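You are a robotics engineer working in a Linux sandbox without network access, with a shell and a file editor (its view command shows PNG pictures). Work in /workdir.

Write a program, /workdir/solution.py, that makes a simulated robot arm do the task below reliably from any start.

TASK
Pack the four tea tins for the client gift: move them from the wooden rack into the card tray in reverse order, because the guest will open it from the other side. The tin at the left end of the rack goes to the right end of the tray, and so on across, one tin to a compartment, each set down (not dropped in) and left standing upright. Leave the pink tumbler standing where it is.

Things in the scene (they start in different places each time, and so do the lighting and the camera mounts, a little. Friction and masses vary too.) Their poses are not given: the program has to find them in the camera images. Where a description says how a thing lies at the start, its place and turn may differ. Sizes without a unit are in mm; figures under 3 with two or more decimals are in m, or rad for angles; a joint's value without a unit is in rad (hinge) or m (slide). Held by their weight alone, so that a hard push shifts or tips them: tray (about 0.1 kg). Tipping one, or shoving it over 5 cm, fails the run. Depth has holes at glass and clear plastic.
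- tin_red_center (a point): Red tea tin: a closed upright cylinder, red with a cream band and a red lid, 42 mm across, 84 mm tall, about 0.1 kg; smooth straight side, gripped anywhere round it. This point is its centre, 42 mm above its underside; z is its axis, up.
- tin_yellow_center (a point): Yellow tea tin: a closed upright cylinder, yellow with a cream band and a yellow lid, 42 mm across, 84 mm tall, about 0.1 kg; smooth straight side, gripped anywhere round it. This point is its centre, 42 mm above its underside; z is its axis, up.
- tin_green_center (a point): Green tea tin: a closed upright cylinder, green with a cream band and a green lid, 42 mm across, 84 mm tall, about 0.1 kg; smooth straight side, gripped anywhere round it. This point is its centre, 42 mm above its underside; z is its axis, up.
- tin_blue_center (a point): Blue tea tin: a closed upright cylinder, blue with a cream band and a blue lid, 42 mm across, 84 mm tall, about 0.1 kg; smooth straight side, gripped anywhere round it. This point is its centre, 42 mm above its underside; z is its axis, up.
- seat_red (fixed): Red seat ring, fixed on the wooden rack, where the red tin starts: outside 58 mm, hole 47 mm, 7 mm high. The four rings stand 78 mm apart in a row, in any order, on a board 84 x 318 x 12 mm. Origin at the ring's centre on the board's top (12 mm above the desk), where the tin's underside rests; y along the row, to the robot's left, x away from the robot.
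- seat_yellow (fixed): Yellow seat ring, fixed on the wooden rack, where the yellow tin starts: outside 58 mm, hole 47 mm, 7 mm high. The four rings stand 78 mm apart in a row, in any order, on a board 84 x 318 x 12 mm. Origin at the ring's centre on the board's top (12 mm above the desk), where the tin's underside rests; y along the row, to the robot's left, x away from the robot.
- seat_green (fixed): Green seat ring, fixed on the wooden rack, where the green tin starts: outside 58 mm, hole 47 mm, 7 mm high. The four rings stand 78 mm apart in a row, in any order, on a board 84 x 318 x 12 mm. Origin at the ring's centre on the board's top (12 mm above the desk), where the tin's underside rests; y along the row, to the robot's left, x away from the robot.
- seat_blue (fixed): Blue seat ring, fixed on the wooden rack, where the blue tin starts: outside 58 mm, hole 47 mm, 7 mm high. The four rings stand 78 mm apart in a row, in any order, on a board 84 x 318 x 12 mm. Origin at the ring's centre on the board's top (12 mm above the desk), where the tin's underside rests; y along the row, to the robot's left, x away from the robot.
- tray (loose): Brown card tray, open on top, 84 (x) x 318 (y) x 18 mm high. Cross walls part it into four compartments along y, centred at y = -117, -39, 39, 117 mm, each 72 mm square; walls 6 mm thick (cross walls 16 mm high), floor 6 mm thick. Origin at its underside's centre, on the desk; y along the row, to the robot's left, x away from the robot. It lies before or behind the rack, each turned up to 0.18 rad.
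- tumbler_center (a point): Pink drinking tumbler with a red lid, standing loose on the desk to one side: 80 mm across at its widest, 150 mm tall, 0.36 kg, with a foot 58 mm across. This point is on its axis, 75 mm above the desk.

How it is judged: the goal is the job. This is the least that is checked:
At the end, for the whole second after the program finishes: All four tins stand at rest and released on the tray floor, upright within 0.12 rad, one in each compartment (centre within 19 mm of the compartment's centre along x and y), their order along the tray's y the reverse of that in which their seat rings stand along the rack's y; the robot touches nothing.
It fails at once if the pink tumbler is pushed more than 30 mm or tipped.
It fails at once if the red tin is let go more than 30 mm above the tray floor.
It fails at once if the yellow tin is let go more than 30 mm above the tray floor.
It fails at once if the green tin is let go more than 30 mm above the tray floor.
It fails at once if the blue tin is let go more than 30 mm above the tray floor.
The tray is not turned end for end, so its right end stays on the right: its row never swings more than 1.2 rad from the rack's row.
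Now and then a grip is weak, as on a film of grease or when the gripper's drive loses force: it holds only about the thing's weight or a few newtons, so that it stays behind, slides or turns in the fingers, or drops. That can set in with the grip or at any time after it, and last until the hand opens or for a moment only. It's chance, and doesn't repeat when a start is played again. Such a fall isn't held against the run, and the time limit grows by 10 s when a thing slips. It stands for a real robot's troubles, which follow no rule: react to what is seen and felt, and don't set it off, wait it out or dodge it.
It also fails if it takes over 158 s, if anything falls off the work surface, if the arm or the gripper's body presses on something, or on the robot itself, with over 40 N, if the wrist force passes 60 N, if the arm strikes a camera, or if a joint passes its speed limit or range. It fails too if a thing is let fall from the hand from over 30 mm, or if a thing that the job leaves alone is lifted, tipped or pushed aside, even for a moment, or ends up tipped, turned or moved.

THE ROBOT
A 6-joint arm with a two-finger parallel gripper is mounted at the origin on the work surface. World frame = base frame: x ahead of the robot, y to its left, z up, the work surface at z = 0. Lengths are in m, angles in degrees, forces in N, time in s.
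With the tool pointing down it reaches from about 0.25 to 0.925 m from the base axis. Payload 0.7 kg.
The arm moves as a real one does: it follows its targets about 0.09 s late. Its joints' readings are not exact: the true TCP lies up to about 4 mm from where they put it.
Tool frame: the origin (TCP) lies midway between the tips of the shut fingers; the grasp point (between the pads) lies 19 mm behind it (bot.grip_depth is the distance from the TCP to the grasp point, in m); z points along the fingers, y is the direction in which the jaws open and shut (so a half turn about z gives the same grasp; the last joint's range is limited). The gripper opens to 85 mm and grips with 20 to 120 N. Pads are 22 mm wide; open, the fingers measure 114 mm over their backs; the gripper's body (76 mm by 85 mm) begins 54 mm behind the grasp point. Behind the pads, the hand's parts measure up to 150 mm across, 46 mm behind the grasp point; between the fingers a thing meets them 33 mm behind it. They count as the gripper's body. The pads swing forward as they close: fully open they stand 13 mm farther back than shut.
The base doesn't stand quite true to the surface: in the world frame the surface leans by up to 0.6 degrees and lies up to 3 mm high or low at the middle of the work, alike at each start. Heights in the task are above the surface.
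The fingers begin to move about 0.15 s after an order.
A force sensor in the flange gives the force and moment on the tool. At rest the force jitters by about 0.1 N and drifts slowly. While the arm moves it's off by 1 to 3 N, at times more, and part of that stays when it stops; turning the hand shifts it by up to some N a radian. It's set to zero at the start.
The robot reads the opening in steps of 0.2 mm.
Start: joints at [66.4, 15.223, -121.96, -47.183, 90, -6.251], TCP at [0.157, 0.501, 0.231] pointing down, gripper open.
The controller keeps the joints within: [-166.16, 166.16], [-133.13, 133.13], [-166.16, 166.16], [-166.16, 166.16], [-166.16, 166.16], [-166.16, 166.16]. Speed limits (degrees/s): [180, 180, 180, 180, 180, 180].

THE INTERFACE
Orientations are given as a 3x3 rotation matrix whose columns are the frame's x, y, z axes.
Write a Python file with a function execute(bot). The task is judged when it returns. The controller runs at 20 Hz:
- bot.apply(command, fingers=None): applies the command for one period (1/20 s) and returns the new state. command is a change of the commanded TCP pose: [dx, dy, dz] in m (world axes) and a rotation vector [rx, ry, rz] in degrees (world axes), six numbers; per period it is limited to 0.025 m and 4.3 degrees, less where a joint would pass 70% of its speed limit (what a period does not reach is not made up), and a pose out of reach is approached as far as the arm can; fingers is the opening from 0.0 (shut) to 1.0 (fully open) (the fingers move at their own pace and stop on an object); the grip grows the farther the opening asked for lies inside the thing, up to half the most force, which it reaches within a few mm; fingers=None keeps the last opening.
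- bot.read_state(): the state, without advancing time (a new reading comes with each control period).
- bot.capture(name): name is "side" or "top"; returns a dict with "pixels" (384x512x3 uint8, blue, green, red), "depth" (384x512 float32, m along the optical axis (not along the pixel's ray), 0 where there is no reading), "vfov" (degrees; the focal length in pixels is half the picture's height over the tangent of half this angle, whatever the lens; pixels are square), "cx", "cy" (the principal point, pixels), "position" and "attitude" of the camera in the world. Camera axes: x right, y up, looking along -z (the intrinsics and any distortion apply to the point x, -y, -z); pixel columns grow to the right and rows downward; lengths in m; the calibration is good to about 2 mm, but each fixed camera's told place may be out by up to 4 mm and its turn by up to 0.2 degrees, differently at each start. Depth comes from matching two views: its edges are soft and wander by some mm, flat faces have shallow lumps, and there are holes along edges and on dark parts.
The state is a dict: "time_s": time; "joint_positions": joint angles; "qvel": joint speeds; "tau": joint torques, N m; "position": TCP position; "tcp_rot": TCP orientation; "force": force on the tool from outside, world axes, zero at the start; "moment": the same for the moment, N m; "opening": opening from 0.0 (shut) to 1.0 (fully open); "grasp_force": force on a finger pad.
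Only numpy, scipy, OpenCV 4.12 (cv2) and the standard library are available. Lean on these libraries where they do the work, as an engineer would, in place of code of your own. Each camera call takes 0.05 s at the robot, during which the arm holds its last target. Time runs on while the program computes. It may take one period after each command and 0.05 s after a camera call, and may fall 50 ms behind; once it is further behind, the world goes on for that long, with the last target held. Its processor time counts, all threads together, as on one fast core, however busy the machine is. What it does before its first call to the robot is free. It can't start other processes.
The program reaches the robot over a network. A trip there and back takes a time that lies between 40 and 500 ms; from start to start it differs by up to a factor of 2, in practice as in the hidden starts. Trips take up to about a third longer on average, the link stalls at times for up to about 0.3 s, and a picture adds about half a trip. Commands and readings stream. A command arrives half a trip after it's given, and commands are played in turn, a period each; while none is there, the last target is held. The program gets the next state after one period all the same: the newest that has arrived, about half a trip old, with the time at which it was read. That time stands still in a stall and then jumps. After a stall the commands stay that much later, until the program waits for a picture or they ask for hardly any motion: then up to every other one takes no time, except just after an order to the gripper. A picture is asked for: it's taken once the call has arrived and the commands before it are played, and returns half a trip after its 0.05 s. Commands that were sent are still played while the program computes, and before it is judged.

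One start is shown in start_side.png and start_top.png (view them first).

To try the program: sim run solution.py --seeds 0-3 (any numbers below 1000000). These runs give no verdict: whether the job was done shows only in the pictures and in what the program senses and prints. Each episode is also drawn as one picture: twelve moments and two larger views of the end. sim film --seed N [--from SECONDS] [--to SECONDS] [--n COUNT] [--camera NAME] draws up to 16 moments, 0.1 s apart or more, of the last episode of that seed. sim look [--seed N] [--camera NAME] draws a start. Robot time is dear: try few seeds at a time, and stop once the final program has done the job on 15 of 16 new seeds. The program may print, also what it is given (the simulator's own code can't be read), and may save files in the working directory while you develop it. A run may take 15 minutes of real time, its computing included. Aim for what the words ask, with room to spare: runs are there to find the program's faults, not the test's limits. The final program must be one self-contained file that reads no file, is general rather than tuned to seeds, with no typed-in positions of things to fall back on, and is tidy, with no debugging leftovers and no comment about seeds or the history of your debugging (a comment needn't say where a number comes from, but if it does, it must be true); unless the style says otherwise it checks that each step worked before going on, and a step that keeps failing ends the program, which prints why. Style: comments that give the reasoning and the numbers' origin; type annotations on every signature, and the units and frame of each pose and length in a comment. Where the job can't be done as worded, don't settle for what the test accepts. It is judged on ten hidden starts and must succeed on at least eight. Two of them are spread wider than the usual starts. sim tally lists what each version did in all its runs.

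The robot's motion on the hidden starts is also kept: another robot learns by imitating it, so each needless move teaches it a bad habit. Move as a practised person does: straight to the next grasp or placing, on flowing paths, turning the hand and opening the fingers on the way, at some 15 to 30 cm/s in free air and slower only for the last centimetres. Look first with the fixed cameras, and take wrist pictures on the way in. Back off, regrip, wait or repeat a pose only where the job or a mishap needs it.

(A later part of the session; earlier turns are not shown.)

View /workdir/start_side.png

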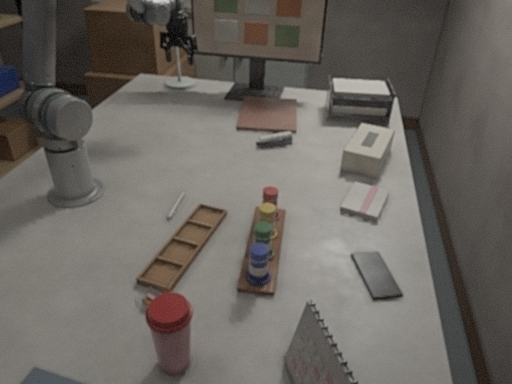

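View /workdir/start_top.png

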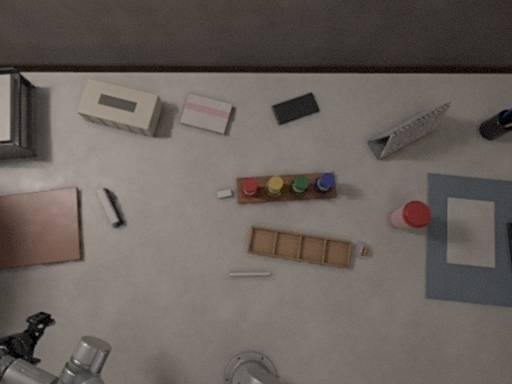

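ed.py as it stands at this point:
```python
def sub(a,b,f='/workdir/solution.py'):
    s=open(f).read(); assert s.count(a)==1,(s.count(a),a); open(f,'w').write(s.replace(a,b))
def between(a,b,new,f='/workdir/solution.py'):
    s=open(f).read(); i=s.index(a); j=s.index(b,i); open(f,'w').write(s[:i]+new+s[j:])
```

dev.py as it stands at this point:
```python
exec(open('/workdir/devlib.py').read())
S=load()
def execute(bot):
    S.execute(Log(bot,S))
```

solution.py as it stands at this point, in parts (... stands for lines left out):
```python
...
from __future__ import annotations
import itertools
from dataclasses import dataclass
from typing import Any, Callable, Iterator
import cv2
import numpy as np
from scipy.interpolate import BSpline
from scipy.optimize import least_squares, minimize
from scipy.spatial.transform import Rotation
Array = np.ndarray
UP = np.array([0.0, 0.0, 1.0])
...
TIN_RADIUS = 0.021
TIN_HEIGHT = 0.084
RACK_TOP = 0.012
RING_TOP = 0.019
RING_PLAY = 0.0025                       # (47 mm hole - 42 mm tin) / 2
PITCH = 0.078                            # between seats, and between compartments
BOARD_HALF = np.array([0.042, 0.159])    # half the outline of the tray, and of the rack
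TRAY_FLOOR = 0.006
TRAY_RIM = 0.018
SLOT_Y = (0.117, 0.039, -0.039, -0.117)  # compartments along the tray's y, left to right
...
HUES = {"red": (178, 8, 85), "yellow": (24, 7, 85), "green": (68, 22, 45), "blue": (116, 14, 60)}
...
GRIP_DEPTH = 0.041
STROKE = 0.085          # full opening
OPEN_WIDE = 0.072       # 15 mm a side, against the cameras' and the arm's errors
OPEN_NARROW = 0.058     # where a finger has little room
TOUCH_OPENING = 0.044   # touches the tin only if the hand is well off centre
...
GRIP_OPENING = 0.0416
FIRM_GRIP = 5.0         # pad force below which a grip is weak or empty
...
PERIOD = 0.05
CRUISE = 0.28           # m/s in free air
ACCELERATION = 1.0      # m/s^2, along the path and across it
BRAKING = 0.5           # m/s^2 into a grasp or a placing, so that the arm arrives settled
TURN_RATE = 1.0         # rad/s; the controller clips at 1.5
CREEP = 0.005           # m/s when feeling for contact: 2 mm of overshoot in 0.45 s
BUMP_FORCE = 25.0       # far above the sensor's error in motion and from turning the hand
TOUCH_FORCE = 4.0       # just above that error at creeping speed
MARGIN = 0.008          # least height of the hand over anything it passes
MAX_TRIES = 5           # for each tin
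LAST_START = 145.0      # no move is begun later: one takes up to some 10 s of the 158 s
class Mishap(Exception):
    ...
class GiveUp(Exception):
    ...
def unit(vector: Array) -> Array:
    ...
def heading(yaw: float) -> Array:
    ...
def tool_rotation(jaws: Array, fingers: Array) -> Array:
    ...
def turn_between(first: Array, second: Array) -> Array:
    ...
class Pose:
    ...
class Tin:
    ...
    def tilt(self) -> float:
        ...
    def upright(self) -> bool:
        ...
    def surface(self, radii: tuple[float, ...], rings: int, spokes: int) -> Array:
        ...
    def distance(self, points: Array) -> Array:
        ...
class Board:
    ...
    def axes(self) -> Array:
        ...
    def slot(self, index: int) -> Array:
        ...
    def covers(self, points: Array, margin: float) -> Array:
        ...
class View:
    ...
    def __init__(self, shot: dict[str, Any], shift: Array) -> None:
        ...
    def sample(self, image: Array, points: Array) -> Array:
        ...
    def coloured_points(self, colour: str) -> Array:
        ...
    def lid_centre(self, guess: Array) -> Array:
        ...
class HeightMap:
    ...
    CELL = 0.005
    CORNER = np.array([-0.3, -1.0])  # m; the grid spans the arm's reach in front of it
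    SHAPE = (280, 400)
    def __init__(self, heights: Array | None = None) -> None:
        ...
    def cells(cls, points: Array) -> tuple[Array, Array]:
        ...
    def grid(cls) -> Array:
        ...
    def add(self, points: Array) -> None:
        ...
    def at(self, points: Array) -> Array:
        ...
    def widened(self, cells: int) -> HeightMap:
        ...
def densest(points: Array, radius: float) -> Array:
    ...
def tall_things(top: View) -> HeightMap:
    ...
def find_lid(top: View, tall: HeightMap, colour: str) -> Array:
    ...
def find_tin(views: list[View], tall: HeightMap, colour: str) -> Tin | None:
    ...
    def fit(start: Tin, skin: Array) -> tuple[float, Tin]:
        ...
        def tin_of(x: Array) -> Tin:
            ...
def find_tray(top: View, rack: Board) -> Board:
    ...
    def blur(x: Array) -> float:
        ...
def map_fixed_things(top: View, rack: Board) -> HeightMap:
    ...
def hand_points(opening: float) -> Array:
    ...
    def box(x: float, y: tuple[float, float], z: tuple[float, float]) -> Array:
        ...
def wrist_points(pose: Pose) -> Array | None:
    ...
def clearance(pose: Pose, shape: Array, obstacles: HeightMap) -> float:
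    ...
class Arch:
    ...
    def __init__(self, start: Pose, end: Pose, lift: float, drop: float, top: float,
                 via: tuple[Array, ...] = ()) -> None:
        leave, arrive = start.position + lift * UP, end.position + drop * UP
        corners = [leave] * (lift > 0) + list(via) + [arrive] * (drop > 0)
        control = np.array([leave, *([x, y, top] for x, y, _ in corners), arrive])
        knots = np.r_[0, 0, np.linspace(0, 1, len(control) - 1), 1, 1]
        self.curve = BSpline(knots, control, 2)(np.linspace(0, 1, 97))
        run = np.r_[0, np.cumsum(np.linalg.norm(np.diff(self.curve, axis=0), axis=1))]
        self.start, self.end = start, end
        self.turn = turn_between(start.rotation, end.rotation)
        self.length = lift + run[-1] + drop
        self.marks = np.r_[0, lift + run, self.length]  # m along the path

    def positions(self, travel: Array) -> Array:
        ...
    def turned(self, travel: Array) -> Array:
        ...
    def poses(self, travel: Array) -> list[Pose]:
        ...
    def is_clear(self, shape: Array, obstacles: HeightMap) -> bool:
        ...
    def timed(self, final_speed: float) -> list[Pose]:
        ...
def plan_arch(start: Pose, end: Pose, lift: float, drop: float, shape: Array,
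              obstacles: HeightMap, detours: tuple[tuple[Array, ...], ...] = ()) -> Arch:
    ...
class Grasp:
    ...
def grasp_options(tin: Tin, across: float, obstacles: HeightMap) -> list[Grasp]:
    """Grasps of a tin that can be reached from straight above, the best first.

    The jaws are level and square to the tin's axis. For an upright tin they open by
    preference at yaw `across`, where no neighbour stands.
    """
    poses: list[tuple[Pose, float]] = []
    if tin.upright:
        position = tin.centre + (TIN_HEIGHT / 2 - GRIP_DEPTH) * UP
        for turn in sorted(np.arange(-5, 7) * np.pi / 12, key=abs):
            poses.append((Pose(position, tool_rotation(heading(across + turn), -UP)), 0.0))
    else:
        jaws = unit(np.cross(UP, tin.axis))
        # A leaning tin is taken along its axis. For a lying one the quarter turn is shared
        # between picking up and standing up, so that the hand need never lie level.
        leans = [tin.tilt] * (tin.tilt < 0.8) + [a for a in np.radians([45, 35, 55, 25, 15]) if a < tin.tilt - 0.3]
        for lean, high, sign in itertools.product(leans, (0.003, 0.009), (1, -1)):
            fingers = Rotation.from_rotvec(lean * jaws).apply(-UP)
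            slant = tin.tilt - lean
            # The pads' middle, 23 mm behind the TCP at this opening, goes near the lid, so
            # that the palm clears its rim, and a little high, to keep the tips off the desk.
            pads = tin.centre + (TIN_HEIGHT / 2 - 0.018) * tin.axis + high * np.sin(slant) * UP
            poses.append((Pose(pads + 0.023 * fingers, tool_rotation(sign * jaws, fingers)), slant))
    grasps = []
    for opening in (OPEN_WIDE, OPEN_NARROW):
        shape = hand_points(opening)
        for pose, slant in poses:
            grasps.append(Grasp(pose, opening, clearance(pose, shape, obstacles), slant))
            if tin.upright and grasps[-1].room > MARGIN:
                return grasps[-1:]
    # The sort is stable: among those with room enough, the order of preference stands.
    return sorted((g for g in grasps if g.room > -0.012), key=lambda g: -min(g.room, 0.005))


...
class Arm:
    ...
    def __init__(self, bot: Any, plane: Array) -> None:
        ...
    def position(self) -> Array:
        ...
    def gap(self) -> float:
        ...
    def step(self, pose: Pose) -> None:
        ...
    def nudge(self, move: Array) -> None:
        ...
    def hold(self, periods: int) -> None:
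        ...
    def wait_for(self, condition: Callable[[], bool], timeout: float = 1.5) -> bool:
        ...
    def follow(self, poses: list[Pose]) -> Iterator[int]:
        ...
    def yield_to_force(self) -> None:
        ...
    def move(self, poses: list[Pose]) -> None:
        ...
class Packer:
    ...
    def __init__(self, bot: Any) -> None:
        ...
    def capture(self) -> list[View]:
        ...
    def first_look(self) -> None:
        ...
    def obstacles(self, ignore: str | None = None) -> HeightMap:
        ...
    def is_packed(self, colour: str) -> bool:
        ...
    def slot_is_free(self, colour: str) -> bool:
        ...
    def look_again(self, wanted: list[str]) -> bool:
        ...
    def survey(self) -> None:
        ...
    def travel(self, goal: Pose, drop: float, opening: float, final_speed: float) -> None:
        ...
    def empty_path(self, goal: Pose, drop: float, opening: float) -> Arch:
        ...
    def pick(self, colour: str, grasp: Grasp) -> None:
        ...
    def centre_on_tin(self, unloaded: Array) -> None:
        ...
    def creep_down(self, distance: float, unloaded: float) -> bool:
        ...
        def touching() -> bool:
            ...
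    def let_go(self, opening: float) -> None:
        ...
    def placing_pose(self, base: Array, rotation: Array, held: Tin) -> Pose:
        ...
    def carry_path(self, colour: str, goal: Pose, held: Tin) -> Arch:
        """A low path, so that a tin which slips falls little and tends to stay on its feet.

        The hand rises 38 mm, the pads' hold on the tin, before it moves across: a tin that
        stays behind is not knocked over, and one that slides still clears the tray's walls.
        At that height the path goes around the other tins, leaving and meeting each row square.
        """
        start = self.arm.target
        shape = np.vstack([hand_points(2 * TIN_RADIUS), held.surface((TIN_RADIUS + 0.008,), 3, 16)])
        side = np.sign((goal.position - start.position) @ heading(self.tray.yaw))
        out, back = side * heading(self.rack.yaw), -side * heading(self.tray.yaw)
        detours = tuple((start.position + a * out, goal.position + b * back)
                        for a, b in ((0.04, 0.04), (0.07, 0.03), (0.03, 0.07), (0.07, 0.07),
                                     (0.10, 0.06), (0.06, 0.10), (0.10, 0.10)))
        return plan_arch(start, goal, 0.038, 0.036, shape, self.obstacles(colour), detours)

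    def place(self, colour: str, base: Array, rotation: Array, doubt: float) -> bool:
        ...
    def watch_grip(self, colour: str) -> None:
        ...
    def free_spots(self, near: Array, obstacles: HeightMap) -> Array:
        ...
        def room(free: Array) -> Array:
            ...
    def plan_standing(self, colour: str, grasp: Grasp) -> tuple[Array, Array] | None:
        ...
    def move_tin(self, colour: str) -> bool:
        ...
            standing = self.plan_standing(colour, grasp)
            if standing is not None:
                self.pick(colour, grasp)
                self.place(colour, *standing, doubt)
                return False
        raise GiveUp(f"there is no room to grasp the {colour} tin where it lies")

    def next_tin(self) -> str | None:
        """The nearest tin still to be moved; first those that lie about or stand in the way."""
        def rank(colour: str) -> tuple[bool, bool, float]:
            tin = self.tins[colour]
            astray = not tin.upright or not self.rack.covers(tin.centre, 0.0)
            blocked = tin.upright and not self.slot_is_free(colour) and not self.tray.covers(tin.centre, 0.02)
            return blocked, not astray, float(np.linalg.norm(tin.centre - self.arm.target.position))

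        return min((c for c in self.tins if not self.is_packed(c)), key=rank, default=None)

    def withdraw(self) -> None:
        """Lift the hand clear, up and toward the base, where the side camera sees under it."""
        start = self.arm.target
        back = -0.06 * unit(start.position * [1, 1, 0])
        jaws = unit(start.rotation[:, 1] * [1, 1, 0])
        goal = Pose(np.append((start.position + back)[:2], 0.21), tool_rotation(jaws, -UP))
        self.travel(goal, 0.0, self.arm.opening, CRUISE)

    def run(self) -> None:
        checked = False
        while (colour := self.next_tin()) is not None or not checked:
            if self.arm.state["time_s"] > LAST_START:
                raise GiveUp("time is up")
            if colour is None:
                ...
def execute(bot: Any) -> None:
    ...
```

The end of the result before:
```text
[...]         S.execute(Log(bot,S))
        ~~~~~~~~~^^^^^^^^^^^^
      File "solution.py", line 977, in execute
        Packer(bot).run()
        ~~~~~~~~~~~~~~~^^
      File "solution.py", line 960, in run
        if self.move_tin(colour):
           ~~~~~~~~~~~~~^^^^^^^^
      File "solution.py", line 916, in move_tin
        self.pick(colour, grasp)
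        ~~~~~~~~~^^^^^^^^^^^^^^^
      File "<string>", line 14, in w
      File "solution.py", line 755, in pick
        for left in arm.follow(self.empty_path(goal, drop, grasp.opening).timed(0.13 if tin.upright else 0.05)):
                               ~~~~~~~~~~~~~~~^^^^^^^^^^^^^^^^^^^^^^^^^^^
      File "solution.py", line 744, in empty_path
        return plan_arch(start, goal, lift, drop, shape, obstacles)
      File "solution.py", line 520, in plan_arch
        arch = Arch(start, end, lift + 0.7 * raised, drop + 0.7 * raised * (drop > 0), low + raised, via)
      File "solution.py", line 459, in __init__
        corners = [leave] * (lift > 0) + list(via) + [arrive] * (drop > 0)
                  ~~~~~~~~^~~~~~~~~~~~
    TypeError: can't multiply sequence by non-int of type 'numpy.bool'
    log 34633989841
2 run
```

```bash
cd /workdir; python3 - <<'E'
from ed import *
sub("[leave] * (lift > 0) + list(via) + [arrive] * (drop > 0)","([leave] if lift > 0 else []) + list(via) + ([arrive] if drop > 0 else [])")
sub("leans = [tin.tilt] * (tin.tilt < 0.8) + [a for a in np.radians([45, 35, 55, 25, 15]) if a < tin.tilt - 0.3]","""leans = [tin.tilt] if tin.tilt < 0.8 else []
        leans += [a for a in np.radians([45, 35, 55, 25, 15]) if a < tin.tilt - 0.3]""")
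E
wc solution.py
cat > mock.py <<'E'
import pickle,glob,time,numpy as np,cv2,solution as S
from scipy.spatial.transform import Rotation as Ro
np.set_printoptions(precision=1,suppress=True,linewidth=170)
class B:
    def __init__(s,top,side,st):
        s.c={'top':top,'side':side};s.s=dict(st);s.q=[dict(st)]*8;s.tr=[];s.t=time.process_time();s.cpu=[]
    def capture(s,n): return s.c[n]
    def read_state(s): return s.q[0]
    def apply(s,c,f):
        s.cpu.append(time.process_time()-s.t)
        assert np.linalg.norm(c[:3])<.025 and np.linalg.norm(c[3:])<4.3,c
        n=dict(s.s);n['position']=n['position']+c[:3];n['tcp_rot']=Ro.from_rotvec(c[3:],degrees=True).as_matrix()@n['tcp_rot'];n['time_s']+=.05
        n['opening']=max(n['opening']+np.clip(f-n['opening'],-.085,.085),41.9/85);n['grasp_force']=13. if n['opening']<42/85 else 0.
        n['force']=np.array([0,0,10.*(n['position'][2]<.0485+s.dz and n['grasp_force']>0)])
        s.s=n;s.q=s.q[1:]+[n];s.tr.append(np.r_[n['position'],f]);s.t=time.process_time();return s.q[0]
if __name__=='__main__':
  ims=[]
  for f in sorted(glob.glob('data/g*')):
    D=pickle.load(open(f,'rb'));b=B(D['caps'][0][1],D['caps'][1][1],D['state']);P=S.Packer(b);b.dz=P.arm.plane@[*P.tray.centre[:2],1]
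    H=P.obstacles().heights;pa=S.plan_arch
    while (c:=P.next_tin()):
        P.tries[c]+=1;r=P.move_tin(c);print(c,r,b.s['time_s'])
    P.withdraw();T=np.array(b.tr);print('cpu',np.sort(b.cpu)[-6:]*1e3,'vmax',np.linalg.norm(np.diff(T[:,:3],axis=0),axis=1).max()*2e3)
    im=cv2.resize(cv2.applyColorMap(np.clip(H/.16*255,0,255).astype('u1'),cv2.COLORMAP_BONE),None,fx=4,fy=4,interpolation=0)
    for p in T: cv2.circle(im,tuple(((p[:2]-S.HeightMap.CORNER)/.005*4+2).astype(int)[::-1]),1,(0,0,255) if p[3]<.5 else (0,200,0),-1)
    im=im[400:900,450:1250];z=np.zeros((220,800,3),'u1')
    for p in T: cv2.circle(z,(int((p[1]+1)*800-450),int(215-p[2]*800)),1,(0,0,255) if p[3]<.5 else (0,200,0),-1)
    ims.append(np.vstack([im,z]))
  cv2.imwrite('v1.png',np.vstack([np.hstack(ims[:2]),np.hstack(ims[2:])]))
E
OMP_NUM_THREADS=1 OPENBLAS_NUM_THREADS=1 python3 mock.py
```

View /workdir/v1.png

```text
  981  6436 49932 solution.py
green True 6.749999999999984
blue True 12.250000000000039
red True 17.25000000000011
yellow True 23.6000000000002
cpu [  6.    7.8   8.8   9.1   9.4 342.5] vmax 28.020707846371703
red True 7.499999999999981
green True 13.05000000000005
blue True 18.100000000000122
yellow True 23.100000000000193
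cpu [  5.4   6.8   7.    7.2  12.2 364.3] vmax 28.0063552437694
red True 6.349999999999985
green True 11.300000000000026
yellow True 16.700000000000102
blue True 23.4500000000002
cpu [  3.2   4.7   6.3   6.6   6.7 279.7] vmax 28.058721757872174
yellow True 6.249999999999986
red True 11.150000000000023
blue True 16.850000000000104
green True 23.5500000000002
cpu [  6.2   7.7   7.9   8.6  10.5 320.5] vmax 28.054390444370917
```

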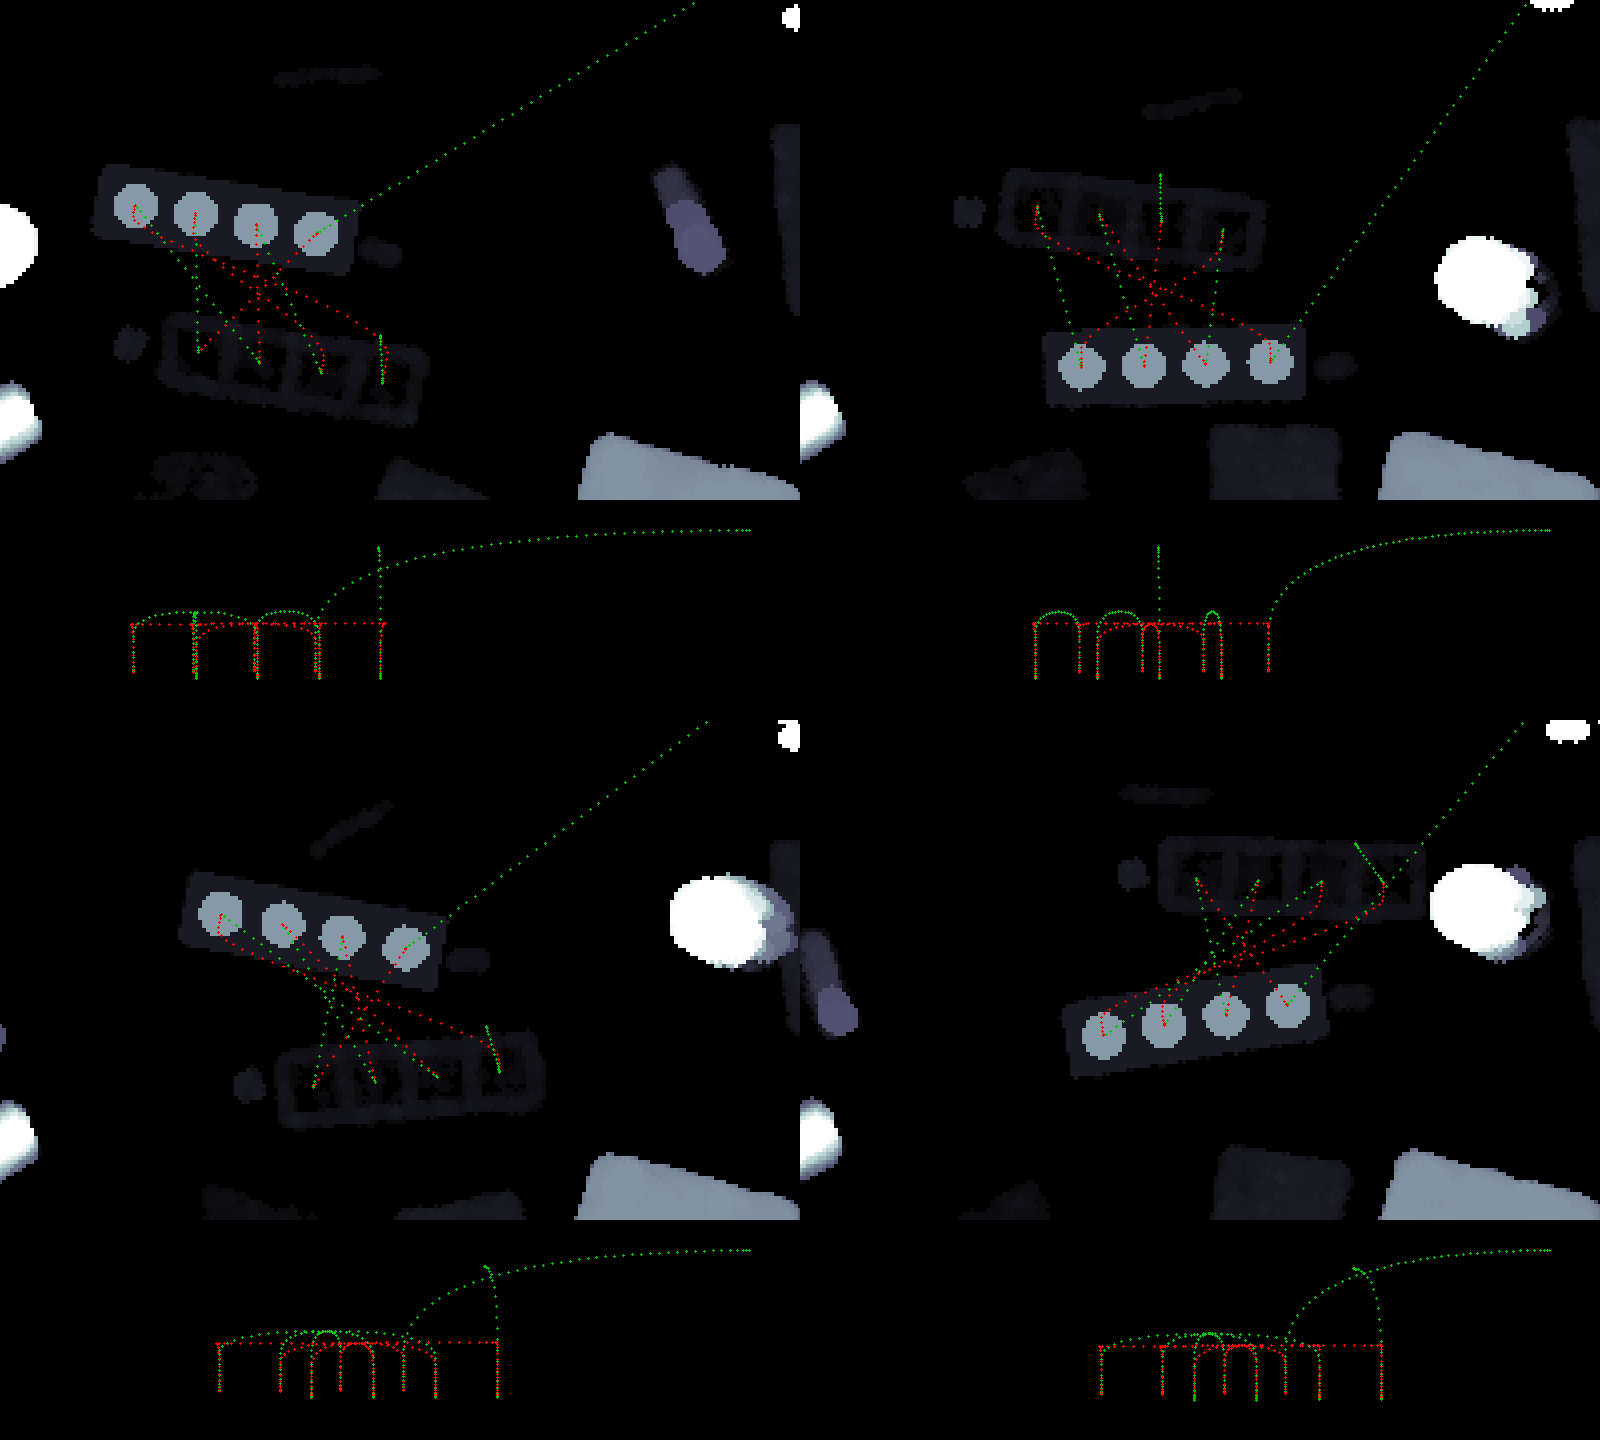

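```bash
cd /workdir; python3 - <<'E'
from ed import *
between('''        detours = tuple(''','''        return plan_arch(start, goal, 0.038''','''        # Each detour gives the lengths (m) of the square way out and way in, the shortest first.
        detours = tuple(tuple(p for p, length in ((start.position + a * out, a), (goal.position + b * back, b)) if length)
                        for a, b in sorted(itertools.product((0.0, 0.06, 0.1), repeat=2), key=sum)[1:])
''')
between('''    def next_tin''','''    def withdraw''','''    def next_tin(self) -> str | None:
        """The tin to move next: one that is astray, else the first of the shortest round."""
        def is_astray(colour: str) -> bool:
            tin = self.tins[colour]
            return not tin.upright or not self.rack.covers(tin.centre, 0.0)

        def empty_travel(order: tuple[str, ...]) -> float:
            starts = [self.arm.target.position] + [self.tray.slot(self.slots[c]) for c in order]
            return sum(np.linalg.norm((self.tins[c].centre - p)[:2]) for c, p in zip(order, starts))

        loose = [colour for colour in self.tins if not self.is_packed(colour)]
        astray = [colour for colour in loose if is_astray(colour)]
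        if astray:
            # An upright tin whose compartment is taken waits for the tin that is in it.
            return min(astray, key=lambda c: self.tins[c].upright + 2 * (self.tins[c].upright and not self.slot_is_free(c))
                       - self.tray.covers(self.tins[c].centre, 0.0) / 2)
        return min(itertools.permutations(loose), key=empty_travel)[0] if loose else None

''')
E
OMP_NUM_THREADS=1 OPENBLAS_NUM_THREADS=1 python3 mock.py && sim run dev.py --seeds 0-1
```

```text
green True 6.749999999999984
blue True 12.100000000000037
red True 17.100000000000108
yellow True 23.300000000000196
cpu [  4.3   4.4   5.9   5.9   6.  391.5] vmax 28.020707846371703
red True 7.299999999999982
green True 12.700000000000045
blue True 17.750000000000117
yellow True 22.75000000000019
cpu [  9.7  11.2  13.2  13.2  13.7 362.4] vmax 28.0063552437694
green True 6.549999999999985
yellow True 11.950000000000035
red True 16.800000000000104
blue True 23.050000000000193
cpu [  3.1   4.4   5.9   5.9   6.1 380.9] vmax 28.058733493620448
red True 6.449999999999985
blue True 11.950000000000035
yellow True 16.800000000000104
green True 22.95000000000019
cpu [  8.4  10.2  12.9  13.5  14.  378.6] vmax 28.054268198183966
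seed 0: stopped at 47.79 s: the program stopped with an error, or used up its computing time (47.79 s, 0.91 s of it while the program computed)
  peaks (forces smoothed over 0.04 s; joint_speed as a share of its limit): {'wrist_N': 12.99, 'joint_speed': 0.34}
  printed:
    Traceback (most recent call last):
      File "/workdir/dev.py", line 4, in execute
        S.execute(Log(bot,S))
        ~~~~~~~~~^^^^^^^^^^^^
      File "solution.py", line 986, in execute
        Packer(bot).run()
        ~~~~~~~~~~~~~~~^^
      File "solution.py", line 980, in run
        self.survey()
        ~~~~~~~~~~~^^
      File "<string>", line 14, in w
      File "solution.py", line 719, in survey
        self.travel(self.home, 0.0, self.arm.opening, CRUISE)
        ~~~~~~~~~~~^^^^^^^^^^^^^^^^^^^^^^^^^^^^^^^^^^^^^^^^^^
      File "solution.py", line 737, in travel
        self.arm.move(self.empty_path(goal, drop, opening).timed(final_speed))
                      ~~~~~~~~~~~~~~~^^^^^^^^^^^^^^^^^^^^^
      File "solution.py", line 745, in empty_path
        return plan_arch(start, goal, lift, drop, shape, obstacles)
      File "solution.py", line 520, in plan_arch
        arch = Arch(start, end, lift + 0.7 * raised, drop + 0.7 * raised * (drop > 0), low + raised, via)
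      File "solution.py", line 462, in __init__
        self.curve = BSpline(knots, control, 2)(np.linspace(0, 1, 97))
                     ~~~~~~~^^^^^^^^^^^^^^^^^^^
    ValueError: Need at least 6 knots for degree 2
    log 87851478069
       centre push [-3.3  0.6  2.7] bias [0. 0. 0.] grip 1.4
       centre push [-6.4  1.   7.5] bias [-4.1  0.8  0. ] grip 13.2
    1.1-5.2 pick green None
       creep True touch at -1.5 mm, cmd -4.5 grip 11.1
    5.2-8.1 place green True
       centre push [0.  1.1 7.4] bias [-4.1  0.8  0. ] grip 5.0
    8.1-10.9 pick yellow None
       creep True touch at -1.1 mm, cmd -4.3 grip 4.2
    10.9-14.0 place yellow False
    14.0-15.2 withdraw  None
    15.2-15.2 look_again ['yellow'] True
          red off slot [-163.4  129.4    6. ] axis [  0.   0. 100.]
          green off slot [ 0.  0. -0.] axis [  0.   0. 100.]
          yellow off slot [0.8 0.8 0.8] axis [  0.   0. 100.]
          blue off slot [-224.9 -331.1    6. ] axis [  0.   0. 100.]
    Mishap: no firm grip on the red tin.
    19.5-19.5 look_again ['red'] True
          red off slot [-162.7  128.2    3.8] axis [  0.   0. 100.]
          green off slot [ 0.  0. -0.] axis [  0.   0. 100.]
          yellow off slot [0.8 0.8 0.8] axis [  0.   0. 100.]
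          blue off slot [-224.9 -331.1    6. ] axis [  0.   0. 100.]
       centre push [-2.5  1.5  4.8] bias [-4.1  0.8  0. ] grip 8.8
    19.5-22.4 pick red None
       creep True touch at -7.3 mm, cmd -10.3 grip 8.9
    22.4-26.5 place red True
    Mishap: no firm grip on the blue tin.
    30.7-30.7 look_again ['blue'] True
          red off slot [ 0.  0. -0.] axis [  0.   0. 100.]
          green off slot [ 0.  0. -0.] axis [  0.   0. 100.]
          yellow off slot [0.8 0.8 0.8] axis [  0.   0. 100.]
          blue off slot [-220.8 -369.2   20.8] axis [  0.   0. 100.]
    30.7-35.2 survey  None
          red off slot [-0.1 -0.2 -1.3] axis [  0.   0. 100.]
          green off slot [1.5 0.  0.3] axis [  0.   0. 100.]
          yellow off slot [1.9 0.  0.2] axis [  0.   0. 100.]
          blue off slot [-223.1 -332.     5.4] axis [  0.   0. 100.]
       centre push [-1.2  1.9  6.1] bias [-4.1  0.8  0. ] grip 5.0
    35.2-40.8 pick blue None
       creep True touch at -6.1 mm, cmd -9.0 grip 4.9
    40.8-45.5 place blue False
    45.5-46.8 withdraw  None
    46.8-46.8 look_again ['blue'] False
          red off slot [-0.1 -0.2 -1.3] axis [  0.   0. 100.]
          green off slot [1.5 0.  0.3] axis [  0.   0. 100.]
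          yellow off slot [1.9 0.  0.2] axis [  0.   0. 100.]
          blue off slot [ 0.  0. -0.] axis [  0.   0. 100.]
seed 1: ran (55.87 s, 1.94 s of it while the program computed)
  peaks (forces smoothed over 0.04 s; joint_speed as a share of its limit): {'wrist_N': 6.29, 'joint_speed': 0.28}
  printed:
    log 88006156184
       centre push [-0.1 -0.2  0. ] bias [0. 0. 0.] grip 0.0
    Mishap: no firm grip on the red tin.
    6.4-6.4 look_again ['red'] False
          yellow off slot [155.6 117.1   6. ] axis [  0.   0. 100.]
          red off slot [170. -37.   6.] axis [  0.   0. 100.]
          blue off slot [ 183.9 -192.     6. ] axis [  0.   0. 100.]
          green off slot [ 198.8 -345.6    6. ] axis [  0.   0. 100.]
    6.4-10.4 survey  None
          yellow off slot [156.6 117.6   6.1] axis [  0.   0. 100.]
          red off slot [170.5 -38.    5. ] axis [  0.   0. 100.]
          blue off slot [ 185.2 -192.3    4.9] axis [  0.   0. 100.]
          green off slot [ 201.9 -345.2    5.6] axis [  0.   0. 100.]
       centre push [ 0.2  0.3 -0.1] bias [0. 0. 0.] grip 0.0
    Mishap: no firm grip on the red tin.
    17.0-17.0 look_again ['red'] False
          yellow off slot [156.6 117.6   6.1] axis [  0.   0. 100.]
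          red off slot [170.5 -38.    5. ] axis [  0.   0. 100.]
          blue off slot [ 185.2 -192.3    4.9] axis [  0.   0. 100.]
          green off slot [ 201.9 -345.2    5.6] axis [  0.   0. 100.]
    17.0-21.0 survey  None
          yellow off slot [155.4 116.1   6.2] axis [  0.   0. 100.]
          red off slot [171.9 -36.7   4.1] axis [  0.   0. 100.]
          blue off slot [ 184.6 -193.5    5.5] axis [  0.   0. 100.]
          green off slot [ 200.  -344.7    5.5] axis [  0.   0. 100.]
       centre push [-0.1 -0.7  0. ] bias [0. 0. 0.] grip 0.0
    Mishap: no firm grip on the red tin.
    27.7-27.7 look_again ['red'] False
          yellow off slot [155.4 116.1   6.2] axis [  0.   0. 100.]
          red off slot [171.9 -36.7   4.1] axis [  0.   0. 100.]
          blue off slot [ 184.6 -193.5    5.5] axis [  0.   0. 100.]
          green off slot [ 200.  -344.7    5.5] axis [  0.   0. 100.]
    27.7-31.6 survey  None
          yellow off slot [158.  116.    6.2] axis [  0.   0. 100.]
          red off slot [175.9 -38.6   4.2] axis [  0.   0. 100.]
          blue off slot [ 186.4 -192.2    4.9] axis [  0.   0. 100.]
          green off slot [ 201.2 -345.4    5.7] axis [  0.   0. 100.]
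       centre push [-4.4 -1.2  4.6] bias [-5.3 -0.9 -0. ] grip 2.3
    Mishap: no firm grip on the red tin.
    38.5-38.5 look_again ['red'] False
          yellow off slot [158.  116.    6.2] axis [  0.   0. 100.]
          red off slot [175.9 -38.6   4.2] axis [  0.   0. 100.]
          blue off slot [ 186.4 -192.2    4.9] axis [  0.   0. 100.]
          green off slot [ 201.2 -345.4    5.7] axis [  0.   0. 100.]
    38.5-42.5 survey  None
          yellow off slot [155.4 115.2   5.8] axis [  0.   0. 100.]
          red off slot [173.  -39.8   4.2] axis [  0.   0. 100.]
          blue off slot [ 185.5 -192.1    4.7] axis [  0.   0. 100.]
          green off slot [ 199.7 -345.5    5.1] axis [  0.   0. 100.]
       centre push [-0.4 -0.3  0. ] bias [-5.3 -0.9 -0. ] grip 0.0
    Mishap: no firm grip on the red tin.
    49.1-49.1 look_again ['red'] False
          yellow off slot [155.4 115.2   5.8] axis [  0.   0. 100.]
          red off slot [173.  -39.8   4.2] axis [  0.   0. 100.]
          blue off slot [ 185.5 -192.1    4.7] axis [  0.   0. 100.]
          green off slot [ 199.7 -345.5    5.1] axis [  0.   0. 100.]
    49.1-53.0 survey  None
          yellow off slot [154.8 116.7   5.6] axis [  0.   0. 100.]
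          red off slot [169.1 -38.7   4.8] axis [  0.   0. 100.]
          blue off slot [ 184.  -192.3    5.1] axis [  0.   0. 100.]
          green off slot [ 201.2 -344.8    4.8] axis [  0.   0. 100.]
    Stopped: the red tin is not in place after 5 tries.
seed 0 drawn, picture: /workdir/pics/film_11_0.png
seed 1 drawn, picture: /workdir/pics/film_11_1.png
2 run
```

```bash
cd /workdir; grep -n -B6 -A22 -m2 'centre_on' data/r87851478069.txt | cut -c1-90; echo; awk '$1>10 && $1<14.2' data/r87851478069.txt | awk 'NR%2' | cut -c1-85;echo; grep -A20 -m1 centre_on data/r88006156184.txt | cut -c1-85
```

```text
71-4.45  468.5 -11.7 55.1  469.2 -11.7 56.8  -1.1 0.5 -0.7  44.0 69.5 0.0  -8 38 -140 -88 
72-4.50  468.5 -11.7 55.1  469.2 -11.7 56.7  -1.0 0.2 -0.0  44.0 62.7 0.0  -8 38 -140 -88 
73-4.55  468.5 -11.7 55.1  469.2 -11.7 56.7  -1.0 0.5 0.1  44.0 55.4 0.0  -8 38 -140 -88 9
74-4.60  468.5 -11.7 55.1  469.0 -11.7 56.5  -1.6 0.3 -0.2  44.0 47.9 0.0  -8 38 -140 -88 
75-4.65  468.5 -11.7 55.1  468.8 -11.6 56.3  -3.4 0.9 0.9  44.0 44.2 1.1  -8 38 -140 -88 9
76-4.70  468.5 -11.7 55.1  468.6 -11.6 56.1  -4.3 0.9 2.6  44.0 43.9 1.4  -8 38 -140 -88 9
77:# centre_on_tin
78-4.75  468.5 -11.7 55.1  468.4 -11.5 56.0  -4.3 0.3 3.1  41.6 43.9 1.5  -8 38 -140 -88 9
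79-4.80  468.5 -11.7 55.1  468.3 -11.5 55.8  -4.6 0.9 2.9  41.6 43.9 1.7  -8 39 -140 -88 9
80-4.85  468.5 -11.7 55.1  468.2 -11.5 55.7  -4.8 0.5 3.4  41.6 43.9 1.9  -8 39 -140 -88 9
81-4.90  468.5 -11.7 55.1  468.1 -11.5 55.6  -5.0 1.0 3.8  41.6 43.9 2.0  -8 39 -140 -88 9
82-4.95  468.5 -11.7 55.1  468.0 -11.5 55.6  -5.2 1.3 3.9  41.6 43.9 2.1  -8 39 -140 -88 9
83-5.00  468.5 -11.7 55.1  468.0 -11.5 55.5  -5.7 1.1 4.3  41.6 43.9 2.2  -8 39 -140 -88 9
84-5.05  468.5 -11.7 55.1  467.9 -11.5 55.5  -5.9 1.0 4.6  41.6 43.9 2.3  -8 39 -140 -88 9
85-5.10  468.5 -11.7 55.1  467.9 -11.4 55.4  -5.9 1.0 4.5  41.6 43.9 2.3  -8 39 -140 -88 9
86-5.15  468.5 -11.7 55.1  467.8 -11.4 55.4  -7.4 1.2 7.5  41.6 42.3 6.5  -8 39 -140 -88 9
87:# centre_on_tin
88-5.20  466.5 -11.3 55.1  467.5 -11.3 55.3  -9.5 0.9 10.5  41.6 41.8 13.0  -8 39 -140 -88
89-5.25  464.5 -10.9 55.1  467.5 -11.3 55.3  -9.5 0.7 10.3  41.6 41.8 13.2  -8 39 -140 -88
90-# place
91-5.30  464.5 -10.9 57.1  467.5 -11.3 55.3  -9.1 1.2 10.1  41.6 41.8 13.2  -8 39 -140 -88
92-5.35  464.5 -10.9 60.8  467.5 -11.3 55.3  -9.0 1.4 10.8  41.6 41.8 13.2  -8 39 -140 -88
93-5.40  464.5 -10.9 67.0  467.5 -11.3 55.3  -9.3 1.2 10.1  41.6 41.8 13.2  -8 39 -140 -88
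94-5.45  464.5 -10.9 75.4  467.5 -11.3 55.3  -9.2 1.1 10.4  41.6 41.8 13.2  -8 39 -140 -88
95-5.50  464.5 -10.9 84.4  467.3 -11.3 55.4  -5.3 0.2 4.1  41.6 41.8 12.3  -8 39 -140 -88 
96-5.55  464.5 -10.9 92.1  466.6 -11.2 55.5  -0.6 0.3 -0.5  41.6 41.8 11.7  -8 39 -140 -89
97-5.60  465.8 -10.6 98.1  465.2 -11.0 55.4  -1.3 0.3 2.6  41.6 41.8 10.7  -8 39 -140 -89 
98-5.65  470.2 -9.6 102.8  464.4 -10.9 55.7  -1.4 0.4 -1.7  41.6 41.8 10.8  -8 38 -140 -89
99-5.70  477.6 -7.9 106.6  463.2 -10.7 57.6  -0.8 -0.2 -3.2  41.6 41.8 10.8  -8 38 -140 -8
100-5.75  487.8 -5.6 109.7  462.0 -10.5 62.3  -0.0 -0.2 -2.6  41.6 41.8 10.7  -8 37 -140 -
101-5.80  500.2 -2.9 112.0  460.7 -10.3 69.3  -0.8 0.2 -2.5  41.6 41.8 10.8  -8 35 -140 -8
102-5.85  513.6 0.2 113.5  459.8 -10.2 77.7  -1.2 0.0 -2.8  41.6 41.8 10.8  -8 34 -140 -83
103-5.90  527.2 3.2 114.4  460.2 -10.3 86.2  -2.2 -1.8 -0.2  41.6 41.8 10.8  -8 32 -140 -8
104-5.95  540.9 6.3 114.8  462.0 -10.5 93.3  -0.6 0.4 -0.7  41.6 41.8 10.8  -8 31 -140 -80
105-6.00  554.5 9.4 114.9  465.9 -10.5 98.7  -1.1 1.0 -1.0  41.6 41.8 10.9  -8 30 -139 -78
106-6.05  568.2 12.5 114.8  472.5 -9.6 102.8  -2.8 0.0 -1.3  41.6 41.8 10.9  -8 30 -138 -7
107-6.10  581.8 15.6 114.2  482.0 -7.8 105.9  -2.2 1.2 -0.5  41.6 41.8 10.9  -8 29 -136 -7
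108-6.15  595.5 18.6 113.0  494.0 -5.5 109.3  -3.0 0.9 -0.6  41.6 41.8 10.9  -7 29 -134 -7
109-6.20  608.9 21.7 111.1  507.8 -2.7 112.6  -2.2 0.1 -0.5  41.6 41.8 10.9  -7 30 -132 -7

10.05  449.2 -85.7 54.8  454.0 -83.6 81.3  -1.3 2.1 -0.1  41.6 72.1 0.0  -18 34 -141 
10.15  449.2 -85.7 54.8  453.7 -83.5 69.0  -0.8 1.5 -0.7  41.6 72.1 0.0  -18 36 -141 
10.25  449.2 -85.7 54.8  453.1 -83.3 60.5  -2.2 0.6 0.0  41.6 72.1 0.0  -18 38 -141 -
10.35  449.2 -85.7 54.8  451.9 -83.5 56.8  -1.3 -0.3 -0.3  41.6 72.1 0.0  -18 38 -141
10.45  449.2 -85.7 54.8  451.1 -84.3 56.2  -1.1 1.2 -0.3  41.6 62.7 0.0  -18 38 -141 
10.55  449.2 -85.7 54.8  450.5 -84.9 56.1  -0.9 0.9 0.2  41.6 47.9 0.0  -18 38 -141 -
10.65  449.2 -85.7 54.8  450.3 -85.3 56.2  -0.6 1.2 2.7  41.6 41.8 4.3  -18 38 -141 -
10.75  449.2 -85.7 54.8  450.2 -85.4 56.2  -0.9 1.2 2.6  41.6 41.6 4.3  -18 38 -141 -
10.85  449.2 -85.7 54.8  450.2 -85.5 56.1  -1.1 1.9 6.0  41.6 41.6 4.9  -18 39 -142 -
10.95  449.2 -85.7 56.8  450.2 -85.5 56.1  -1.3 2.2 6.9  41.6 41.6 5.0  -18 39 -142 -
11.05  449.2 -85.7 66.7  450.2 -85.5 56.1  -1.2 2.2 6.8  41.6 41.6 5.0  -18 39 -142 -
11.15  449.2 -85.7 83.8  450.2 -85.5 56.1  -1.2 2.2 6.5  41.6 41.6 5.0  -18 39 -142 -
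11.25  450.1 -84.9 96.7  450.2 -85.5 56.1  -1.2 2.1 6.7  41.6 41.6 5.0  -18 39 -142 -
11.35  458.4 -76.4 104.5  447.9 -84.8 57.3  0.1 0.4 -3.7  41.6 41.6 4.1  -18 38 -142 
11.45  474.3 -60.2 109.9  445.6 -84.1 68.8  -0.4 -0.7 -3.7  41.6 41.6 5.2  -18 35 -14
11.55  493.7 -40.6 113.0  444.9 -83.8 85.0  -1.9 0.4 -1.8  41.6 41.6 5.1  -18 32 -141
11.65  513.3 -20.6 114.5  448.6 -82.9 96.8  -1.3 -1.1 0.1  41.6 41.6 5.1  -18 30 -140
11.75  532.9 -0.7 115.2  459.7 -73.0 103.4  -1.9 -2.6 -0.9  41.6 41.6 5.1  -16 29 -13
11.85  552.6 19.3 115.3  477.5 -55.7 107.9  -2.7 -1.5 -0.5  41.6 41.6 5.1  -14 29 -13
11.95  572.2 39.2 114.7  498.2 -36.2 112.9  1.3 -1.3 -1.9  41.6 41.6 5.1  -11 29 -133
12.05  591.8 59.1 113.1  518.1 -16.3 114.6  -2.1 0.5 -3.0  41.6 41.6 5.1  -8 30 -130 
12.15  611.3 78.9 109.8  537.8 3.4 114.8  -0.1 -0.4 -1.9  41.6 41.6 5.1  -6 31 -127 -
12.25  628.4 96.3 103.6  557.6 23.1 114.5  -2.7 2.1 -1.5  41.6 41.6 5.1  -4 32 -123 -
12.35  638.1 106.2 94.6  577.4 42.8 113.5  -1.8 1.3 -1.9  41.6 41.6 5.1  -1 34 -120 -
12.45  639.9 108.0 85.0  597.3 62.4 111.3  -5.7 0.1 0.5  41.6 41.6 5.1  0 35 -116 -61
12.55  639.9 108.0 76.9  616.4 81.4 107.1  -3.0 2.0 0.5  41.6 41.6 5.1  2 37 -112 -60
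12.65  639.9 108.0 68.9  631.0 96.1 99.8  -2.0 1.2 -0.3  41.6 41.6 5.1  3 39 -110 -59
12.75  639.9 108.0 61.0  636.5 103.2 89.1  -4.1 0.4 -0.1  41.6 41.6 5.1  4 41 -109 -5
12.85  639.9 108.0 54.4  637.7 105.0 80.2  -3.9 0.2 -0.7  41.6 41.6 5.1  4 42 -108 -6
12.95  639.9 108.0 51.8  638.9 105.9 73.3  -3.0 -0.9 -0.3  41.6 41.6 5.1  4 43 -108 -
13.05  639.9 108.0 51.3  639.7 106.9 66.0  -2.7 -0.3 -0.5  41.6 41.6 5.1  4 44 -108 -
13.15  639.9 108.0 50.8  640.1 107.6 58.5  -2.0 -0.0 -1.4  41.6 41.6 5.1  4 45 -108 -
13.25  639.9 108.0 50.3  640.1 108.0 53.2  -3.5 0.1 -1.8  41.6 41.6 5.1  4 45 -108 -6
13.35  639.9 108.0 49.8  640.2 108.2 51.8  -3.6 -0.2 -0.7  41.6 41.6 5.1  5 46 -108 -
13.45  639.9 108.0 49.3  640.5 108.4 51.9  -4.3 0.6 -0.5  41.6 41.6 5.1  5 46 -108 -6
13.55  639.9 108.0 48.8  640.6 108.4 51.7  -4.0 0.6 -0.9  41.6 41.6 5.1  5 46 -108 -6
13.65  639.9 108.0 48.3  640.6 108.4 51.1  -3.7 -0.2 -1.3  41.6 41.6 5.1  5 46 -108 -
13.75  639.9 108.0 47.8  640.6 108.4 50.6  -3.5 0.1 1.1  41.6 41.6 4.9  5 46 -108 -64
13.85  639.9 108.0 47.3  640.8 108.4 50.4  -3.8 0.2 2.9  41.6 41.6 4.2  5 46 -108 -64
13.95  639.9 108.0 47.3  641.1 108.5 50.3  -5.2 0.6 5.8  72.0 41.6 4.6  5 46 -108 -65
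14.05  639.9 108.0 49.3  641.3 108.5 50.2  -6.4 1.2 8.6  72.0 41.6 5.9  5 46 -108 -65
14.15  639.9 108.0 59.2  641.4 108.5 50.1  -7.9 1.1 11.4  72.0 41.6 6.8  5 46 -108 -6

# centre_on_tin
4.76  566.7 92.8 51.3  567.1 93.2 52.5  1.8 1.6 0.3  41.6 43.9 0.0  4 42 -122 -74 90 
4.81  566.7 92.8 51.3  567.1 93.2 52.3  1.6 2.1 0.4  41.6 43.9 0.0  4 42 -122 -74 90 
4.86  566.7 92.8 51.3  567.0 93.2 52.1  1.9 2.0 0.7  41.6 43.9 0.0  4 42 -122 -74 90 
4.91  566.7 92.8 51.3  567.0 93.2 51.9  1.6 1.8 0.6  41.6 43.9 0.0  4 42 -122 -74 90 
4.96  566.7 92.8 51.3  566.9 93.2 51.9  1.4 1.5 0.6  41.6 43.9 0.0  4 42 -122 -74 90 
5.01  566.7 92.8 51.3  566.9 93.2 51.8  1.5 1.8 0.5  41.6 43.9 0.0  4 42 -122 -74 90 
5.06  566.7 92.8 51.3  566.9 93.2 51.8  1.8 1.8 1.0  41.6 43.9 0.0  4 42 -122 -74 90 
5.11  566.7 92.8 51.3  566.9 93.2 51.8  1.9 1.5 0.8  41.6 43.9 0.0  4 42 -122 -74 90 
5.16  566.7 92.8 51.3  566.9 93.2 51.8  1.9 1.6 0.6  41.6 43.9 0.0  4 42 -122 -74 90 
5.21  566.7 92.8 51.3  566.9 93.2 51.8  1.3 1.7 1.7  41.6 42.3 0.5  4 42 -122 -74 90 
5.26  566.7 92.8 51.3  567.0 93.2 51.9  1.5 2.2 1.5  41.6 41.6 3.9  4 42 -122 -74 90 
5.31  566.7 92.8 51.3  567.0 93.2 51.9  1.4 2.1 1.3  41.6 41.6 4.0  4 42 -122 -74 90 
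5.36  566.7 92.8 51.3  567.0 93.2 51.9  1.5 2.3 1.3  41.6 41.6 4.0  4 42 -122 -74 90 
5.41  566.7 92.8 51.3  567.0 93.2 51.9  1.5 1.9 1.3  41.6 41.6 4.0  4 42 -122 -74 90 
5.46  566.7 92.8 51.3  567.0 93.2 51.9  1.6 2.1 1.2  41.6 41.6 4.0  4 42 -122 -74 90 
5.51  566.7 92.8 51.3  567.0 93.2 51.9  1.6 2.0 1.3  41.6 41.6 4.0  4 42 -122 -74 90 
5.56  566.7 92.8 51.3  567.0 93.2 51.9  1.7 2.0 1.3  41.6 41.6 4.0  4 42 -122 -74 90 
5.61  566.7 92.8 51.3  567.0 93.2 51.9  1.5 2.0 1.4  41.6 41.6 4.0  4 42 -122 -74 90 
5.66  566.7 92.8 51.3  567.0 93.2 51.9  1.3 2.1 1.6  41.6 41.6 4.0  4 42 -122 -74 90 
5.71  566.7 92.8 51.3  567.0 93.2 51.9  1.9 2.1 1.3  41.6 41.6 4.0  4 42 -122 -74 90
```

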